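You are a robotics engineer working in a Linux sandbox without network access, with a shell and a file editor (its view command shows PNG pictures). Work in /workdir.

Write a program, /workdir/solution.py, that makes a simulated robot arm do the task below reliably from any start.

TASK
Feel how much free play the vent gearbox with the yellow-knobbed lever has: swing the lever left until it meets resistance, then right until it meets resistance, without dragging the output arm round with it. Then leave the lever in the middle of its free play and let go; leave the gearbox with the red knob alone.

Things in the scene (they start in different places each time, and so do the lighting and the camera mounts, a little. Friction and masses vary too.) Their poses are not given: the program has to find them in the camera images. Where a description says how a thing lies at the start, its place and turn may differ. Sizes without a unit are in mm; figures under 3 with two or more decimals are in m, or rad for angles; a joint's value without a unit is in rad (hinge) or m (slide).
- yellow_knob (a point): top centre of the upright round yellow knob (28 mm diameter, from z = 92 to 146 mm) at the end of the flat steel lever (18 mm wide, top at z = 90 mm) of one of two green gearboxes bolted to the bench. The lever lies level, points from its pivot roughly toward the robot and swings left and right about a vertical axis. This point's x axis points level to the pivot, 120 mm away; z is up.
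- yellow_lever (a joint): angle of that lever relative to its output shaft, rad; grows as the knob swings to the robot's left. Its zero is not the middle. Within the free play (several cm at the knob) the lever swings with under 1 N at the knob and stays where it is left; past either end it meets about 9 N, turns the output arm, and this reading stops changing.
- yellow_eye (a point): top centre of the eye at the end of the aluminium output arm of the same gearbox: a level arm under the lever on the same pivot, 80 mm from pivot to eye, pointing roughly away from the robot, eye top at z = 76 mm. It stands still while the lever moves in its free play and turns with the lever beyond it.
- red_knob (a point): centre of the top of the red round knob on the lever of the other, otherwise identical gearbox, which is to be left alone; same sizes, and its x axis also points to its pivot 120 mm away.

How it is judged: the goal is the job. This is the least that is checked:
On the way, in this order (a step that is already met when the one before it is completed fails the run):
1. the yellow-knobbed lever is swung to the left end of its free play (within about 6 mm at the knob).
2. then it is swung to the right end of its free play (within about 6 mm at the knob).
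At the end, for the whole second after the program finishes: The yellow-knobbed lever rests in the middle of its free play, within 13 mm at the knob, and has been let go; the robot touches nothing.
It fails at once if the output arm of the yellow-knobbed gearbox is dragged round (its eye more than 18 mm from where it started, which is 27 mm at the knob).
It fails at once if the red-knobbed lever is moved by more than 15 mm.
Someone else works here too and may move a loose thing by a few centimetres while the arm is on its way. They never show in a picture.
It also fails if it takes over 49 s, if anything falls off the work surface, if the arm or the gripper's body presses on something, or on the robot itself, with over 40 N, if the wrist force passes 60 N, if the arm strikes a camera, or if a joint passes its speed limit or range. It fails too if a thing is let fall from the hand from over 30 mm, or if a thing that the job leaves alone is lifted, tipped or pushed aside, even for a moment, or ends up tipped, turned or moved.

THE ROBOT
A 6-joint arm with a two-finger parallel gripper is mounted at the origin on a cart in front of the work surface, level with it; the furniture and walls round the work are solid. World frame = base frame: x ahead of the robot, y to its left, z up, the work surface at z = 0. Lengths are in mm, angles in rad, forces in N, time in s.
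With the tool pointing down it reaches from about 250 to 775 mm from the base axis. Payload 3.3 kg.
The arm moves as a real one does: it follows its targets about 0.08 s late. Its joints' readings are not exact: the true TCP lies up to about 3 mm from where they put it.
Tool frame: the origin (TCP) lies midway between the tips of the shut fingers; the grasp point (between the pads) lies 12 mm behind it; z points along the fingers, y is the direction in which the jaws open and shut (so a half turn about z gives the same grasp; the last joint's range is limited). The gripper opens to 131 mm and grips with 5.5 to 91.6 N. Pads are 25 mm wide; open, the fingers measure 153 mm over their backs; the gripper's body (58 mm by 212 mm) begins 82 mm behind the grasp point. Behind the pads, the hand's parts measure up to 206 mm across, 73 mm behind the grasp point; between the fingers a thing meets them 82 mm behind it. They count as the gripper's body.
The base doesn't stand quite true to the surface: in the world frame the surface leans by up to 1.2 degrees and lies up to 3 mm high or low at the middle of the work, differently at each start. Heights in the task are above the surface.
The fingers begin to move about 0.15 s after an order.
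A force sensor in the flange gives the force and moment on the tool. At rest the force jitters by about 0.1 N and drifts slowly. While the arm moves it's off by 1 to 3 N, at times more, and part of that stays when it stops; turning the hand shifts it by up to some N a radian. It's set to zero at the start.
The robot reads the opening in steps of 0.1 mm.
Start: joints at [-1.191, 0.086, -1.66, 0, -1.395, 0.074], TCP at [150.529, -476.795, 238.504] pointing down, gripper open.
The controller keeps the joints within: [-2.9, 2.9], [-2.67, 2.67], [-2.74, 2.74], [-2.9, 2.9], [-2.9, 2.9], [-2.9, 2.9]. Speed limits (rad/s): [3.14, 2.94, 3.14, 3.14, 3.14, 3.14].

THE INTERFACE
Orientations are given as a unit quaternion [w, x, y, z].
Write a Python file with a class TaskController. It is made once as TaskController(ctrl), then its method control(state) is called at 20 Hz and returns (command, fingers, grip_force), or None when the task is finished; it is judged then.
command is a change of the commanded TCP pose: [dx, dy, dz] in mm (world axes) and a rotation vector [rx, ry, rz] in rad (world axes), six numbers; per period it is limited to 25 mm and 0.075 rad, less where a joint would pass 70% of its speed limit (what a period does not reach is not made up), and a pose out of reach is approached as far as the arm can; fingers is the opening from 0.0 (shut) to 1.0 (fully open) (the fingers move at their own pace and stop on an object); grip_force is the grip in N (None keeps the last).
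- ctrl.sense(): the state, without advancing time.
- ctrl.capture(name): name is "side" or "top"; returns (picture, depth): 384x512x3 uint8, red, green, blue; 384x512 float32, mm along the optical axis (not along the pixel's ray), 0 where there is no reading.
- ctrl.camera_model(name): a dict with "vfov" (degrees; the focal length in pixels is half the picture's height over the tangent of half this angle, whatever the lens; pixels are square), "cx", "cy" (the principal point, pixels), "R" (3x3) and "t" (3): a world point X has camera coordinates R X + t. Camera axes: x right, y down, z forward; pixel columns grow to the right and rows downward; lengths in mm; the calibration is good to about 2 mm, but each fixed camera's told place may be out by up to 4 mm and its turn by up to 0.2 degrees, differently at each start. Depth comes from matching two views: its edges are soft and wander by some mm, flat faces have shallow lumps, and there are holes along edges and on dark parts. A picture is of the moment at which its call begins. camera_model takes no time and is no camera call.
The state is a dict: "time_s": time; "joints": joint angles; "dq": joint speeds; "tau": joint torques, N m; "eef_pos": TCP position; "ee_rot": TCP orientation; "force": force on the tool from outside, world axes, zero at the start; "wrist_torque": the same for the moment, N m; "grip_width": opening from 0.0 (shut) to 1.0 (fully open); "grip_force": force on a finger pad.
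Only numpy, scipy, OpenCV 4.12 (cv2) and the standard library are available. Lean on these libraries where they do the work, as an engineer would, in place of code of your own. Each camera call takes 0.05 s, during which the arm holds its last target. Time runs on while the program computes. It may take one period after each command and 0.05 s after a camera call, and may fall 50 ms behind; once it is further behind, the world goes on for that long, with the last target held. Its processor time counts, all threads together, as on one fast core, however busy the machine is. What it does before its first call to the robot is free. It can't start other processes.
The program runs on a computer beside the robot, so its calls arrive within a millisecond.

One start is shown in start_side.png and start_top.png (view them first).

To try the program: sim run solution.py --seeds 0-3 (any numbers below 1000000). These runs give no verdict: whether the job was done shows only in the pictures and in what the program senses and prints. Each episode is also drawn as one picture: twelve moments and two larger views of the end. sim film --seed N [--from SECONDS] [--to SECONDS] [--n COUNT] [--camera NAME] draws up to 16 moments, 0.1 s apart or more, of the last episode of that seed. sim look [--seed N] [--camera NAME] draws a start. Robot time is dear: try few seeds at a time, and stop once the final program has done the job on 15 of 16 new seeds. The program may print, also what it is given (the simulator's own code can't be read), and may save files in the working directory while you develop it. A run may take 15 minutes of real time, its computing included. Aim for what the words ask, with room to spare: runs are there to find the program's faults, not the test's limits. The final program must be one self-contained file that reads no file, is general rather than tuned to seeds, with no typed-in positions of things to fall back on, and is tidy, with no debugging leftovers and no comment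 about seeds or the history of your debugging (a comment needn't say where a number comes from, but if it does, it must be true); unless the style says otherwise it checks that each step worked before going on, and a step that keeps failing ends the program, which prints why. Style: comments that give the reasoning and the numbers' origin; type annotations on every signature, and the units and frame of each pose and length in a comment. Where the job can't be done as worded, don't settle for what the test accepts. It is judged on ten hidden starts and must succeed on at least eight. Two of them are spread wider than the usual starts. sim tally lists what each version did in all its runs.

View /workdir/start_side.png

View /workdir/start_top.png

```bash
cd /workdir; ls -la; sim --help; sim run --help; sim look --help; python3 -c "import cv2,scipy;print(cv2.__version__,scipy.__version__)"; python3 -c "import matplotlib"
```

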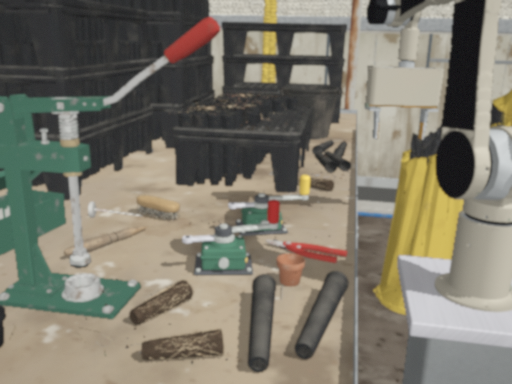

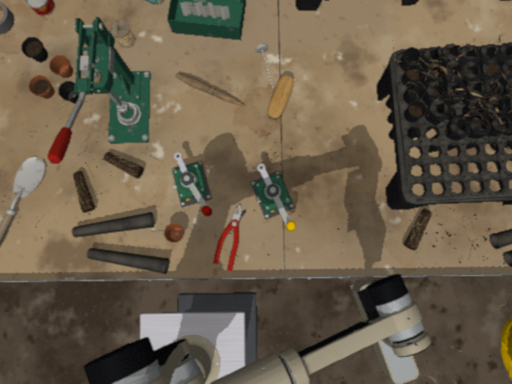

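```text
total 524
drwxr-xr-x  3 agent agent   4096 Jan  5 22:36 .
drwxr-xr-x 23 root  root    4096 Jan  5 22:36 ..
drwxr-xr-x  2 agent agent   4096 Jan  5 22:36 pics
-rw-r--r--  1 agent agent 250419 Jan  1  1970 start_side.png
-rw-r--r--  1 agent agent 267533 Jan  1  1970 start_top.png
usage: sim [-h] {run,look,film,tally} ...

positional arguments:
  {run,look,film,tally}

options:
  -h, --help            show this help message and exit
usage: sim run [-h] [--seeds SEEDS] [--film] program

positional arguments:
  program

options:
  -h, --help     show this help message and exit
  --seeds SEEDS
  --film
usage: sim look [-h] [--seed SEED] [--camera CAMERA]

options:
  -h, --help       show this help message and exit
  --seed SEED
  --camera CAMERA
4.12.0 1.16.1
Traceback (most recent call last):
  File "<string>", line 1, in <module>
    import matplotlib
ModuleNotFoundError: No module named 'matplotlib'
```

```bash
cd /workdir; mkdir -p data; cat > grab.py <<'E'
import numpy as np, pickle, time, os
class TaskController:
    def __init__(s,c): s.c=c
    def control(s,st):
        d={'st':st}
        for n in('top','side'):
            d[n]=[s.c.capture(n) for _ in range(3)]; d[n+'m']=s.c.camera_model(n)
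        print(st,d['topm'],d['sidem'])
        k='%.2f'%d['topm']['t'][0]
        pickle.dump(d,open('data/g_%s.pkl'%k,'wb')); print(k)
        return None
E
sim run grab.py --seeds 0-3; ls data pics; for s in 4 5 6 7 8 9; do sim look --seed $s --camera top; done
```

```text
seed 0: ran (1.6 s)
  peaks (forces smoothed over 0.04 s; joint_speed as a share of its limit): {'wrist_N': 0.03, 'joint_speed': 0.0}
  printed:
    {'time_s': 0.0, 'joints': array([-1.19100948e+00,  8.64853773e-02, -1.66076894e+00,  1.19688815e-04,
           -1.39520565e+00,  7.39677988e-02]), 'dq': array([ 0.00170506, -0.00072381, -0.00284322, -0.00129078, -0.00203587,
            0.00027117]), 'tau': array([-1.18137579e-01, -2.20768396e+01,  1.91789047e+01, -9.95718531e-01,
            3.92598300e-02,  2.85090421e-03]), 'eef_pos': array([ 150.4812113 , -476.57592947,  238.08825257]), 'ee_rot': array([-2.79776199e-04,  8.06552567e-01, -5.91162216e-01, -3.36536714e-04]), 'force': array([0., 0., 0.]), 'wrist_torque': array([-6.27189659e-05, -8.82475888e-04,  5.33818842e-04]), 'grip_force': 0.0, 'grip_width': 0.9998932764140877} {'vfov': 45.12268822011959, 'cx': 254.83598175198043, 'cy': 188.42975667714524, 'R': array([[ 0.00402723, -0.99995398, -0.008707  ],
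           [-0.9862166 , -0.00253135, -0.16544004],
           [ 0.16541038,  0.00925325, -0.98618141]]), 't': array([-198.08179354,  535.99857025, 1354.13487962])} {'vfov': 41.84019614730796, 'cx': 257.88614955798556, 'cy': 193.13664354326372, 'R': array([[-0.98072278, -0.19471002, -0.0164571 ],
           [-0.03972095,  0.28111125, -0.95885281],
           [ 0.19132453, -0.9397151 , -0.28342627]]), 't': array([ 455.65936018,  191.71940034, 1058.77747832])}
    -198.08
seed 1: ran (1.6 s)
  peaks (forces smoothed over 0.04 s; joint_speed as a share of its limit): {'wrist_N': 0.03, 'joint_speed': 0.0}
  printed:
    {'time_s': 0.0, 'joints': array([-1.19100492e+00,  8.65007696e-02, -1.66078946e+00,  9.67978626e-05,
           -1.39519900e+00,  7.40076078e-02]), 'dq': array([-0.000639  ,  0.00061066, -0.00181179, -0.00016542,  0.00272875,
            0.00218964]), 'tau': array([ 3.47266976e-01, -2.83902843e+01,  1.91458234e+01, -9.25864444e-01,
            2.85273491e-02,  6.49305340e-03]), 'eef_pos': array([ 150.47351453, -476.57169145,  238.0721811 ]), 'ee_rot': array([-2.77964226e-04,  8.06543327e-01, -5.91174812e-01, -3.54920412e-04]), 'force': array([0., 0., 0.]), 'wrist_torque': array([0.0102284 , 0.00681854, 0.00385417]), 'grip_force': 0.0, 'grip_width': 0.9998932764140877} {'vfov': 45.12268822011959, 'cx': 254.83598175198043, 'cy': 188.42975667714524, 'R': array([[-0.01910306, -0.99979553,  0.00663085],
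           [-0.99195536,  0.01812234, -0.12528425],
           [ 0.12513846, -0.00897082, -0.99209873]]), 't': array([-206.36130408,  509.55836445, 1365.31189577])} {'vfov': 41.84019614730796, 'cx': 257.88614955798556, 'cy': 193.13664354326372, 'R': array([[-0.98381477, -0.17899445,  0.008336  ],
           [-0.06087806,  0.29012877, -0.9550493 ],
           [ 0.16853   , -0.94009908, -0.29632981]]), 't': array([ 455.20516895,  192.67052086, 1080.03081738])}
    -206.36
seed 2: ran (1.6 s)
  peaks (forces smoothed over 0.04 s; joint_speed as a share of its limit): {'wrist_N': 0.03, 'joint_speed': 0.0}
  printed:
    {'time_s': 0.0, 'joints': array([-1.19097207e+00,  8.64978988e-02, -1.66078016e+00,  1.20291477e-04,
           -1.39521838e+00,  7.40194705e-02]), 'dq': array([-0.00086792, -0.0011126 ,  0.00115734,  0.00094639,  0.00197766,
           -0.00204522]), 'tau': array([-2.24186180e-01, -2.81561859e+01,  1.91853567e+01, -1.01197095e+00,
            4.37441496e-02, -5.05061656e-03]), 'eef_pos': array([ 150.49560328, -476.56113234,  238.07677398]), 'ee_rot': array([-2.89674791e-04,  8.06548313e-01, -5.91168005e-01, -3.51855483e-04]), 'force': array([0., 0., 0.]), 'wrist_torque': array([-0.00015702,  0.00148596,  0.00112055]), 'grip_force': 0.0, 'grip_width': 0.9998932764140877} {'vfov': 45.12268822011959, 'cx': 254.83598175198043, 'cy': 188.42975667714524, 'R': array([[-0.02874184, -0.99936816, -0.02090893],
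           [-0.98603966,  0.03177824, -0.16345006],
           [ 0.16401124,  0.01591918, -0.98633001]]), 't': array([-192.91470223,  525.62298799, 1378.69108374])} {'vfov': 41.84019614730796, 'cx': 257.88614955798556, 'cy': 193.13664354326372, 'R': array([[-0.98037635, -0.19500562, -0.02889681],
           [-0.03104583,  0.29748163, -0.95422263],
           [ 0.19467505, -0.93460018, -0.29769806]]), 't': array([ 481.69610203,  187.89726689, 1058.31978659])}
    -192.91
seed 3: ran (1.6 s)
  peaks (forces smoothed over 0.04 s; joint_speed as a share of its limit): {'wrist_N': 0.04, 'joint_speed': 0.0}
  printed:
    {'time_s': 0.0, 'joints': array([-1.19098182e+00,  8.65032108e-02, -1.66079180e+00,  1.22859574e-04,
           -1.39517535e+00,  7.39995674e-02]), 'dq': array([-0.00131435,  0.0015907 , -0.00038155,  0.00160338,  0.00090673,
           -0.00134966]), 'tau': array([-4.44566820e-01, -2.24730406e+01,  2.30282174e+01, -1.04348245e+00,
           -1.09377133e-03, -9.02142330e-04]), 'eef_pos': array([ 150.49538149, -476.57130855,  238.06857963]), 'ee_rot': array([-2.83841996e-04,  8.06551185e-01, -5.91164097e-01, -3.40123018e-04]), 'force': array([0., 0., 0.]), 'wrist_torque': array([-0.00805225,  0.0012612 ,  0.00613843]), 'grip_force': 0.0, 'grip_width': 0.9998932764140877} {'vfov': 45.12268822011959, 'cx': 254.83598175198043, 'cy': 188.42975667714524, 'R': array([[-0.01228664, -0.99985738, -0.01158661],
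           [-0.98565475,  0.01406111, -0.16818739],
           [ 0.16832632,  0.00935394, -0.98568695]]), 't': array([-200.19707648,  518.58867113, 1366.43155946])} {'vfov': 41.84019614730796, 'cx': 257.88614955798556, 'cy': 193.13664354326372, 'R': array([[-0.97558708, -0.21951771,  0.00646657],
           [-0.07047681,  0.28505562, -0.95591648],
           [ 0.20799726, -0.93303551, -0.29356748]]), 't': array([ 458.31499158,  190.77939893, 1052.15657601])}
    -200.20
4 run
data:
g_-192.91.pkl
g_-198.08.pkl
g_-200.20.pkl
g_-206.36.pkl

pics:
picture: /workdir/pics/look_1.png
picture: /workdir/pics/look_2.png
picture: /workdir/pics/look_3.png
picture: /workdir/pics/look_4.png
picture: /workdir/pics/look_5.png
picture: /workdir/pics/look_6.png
```

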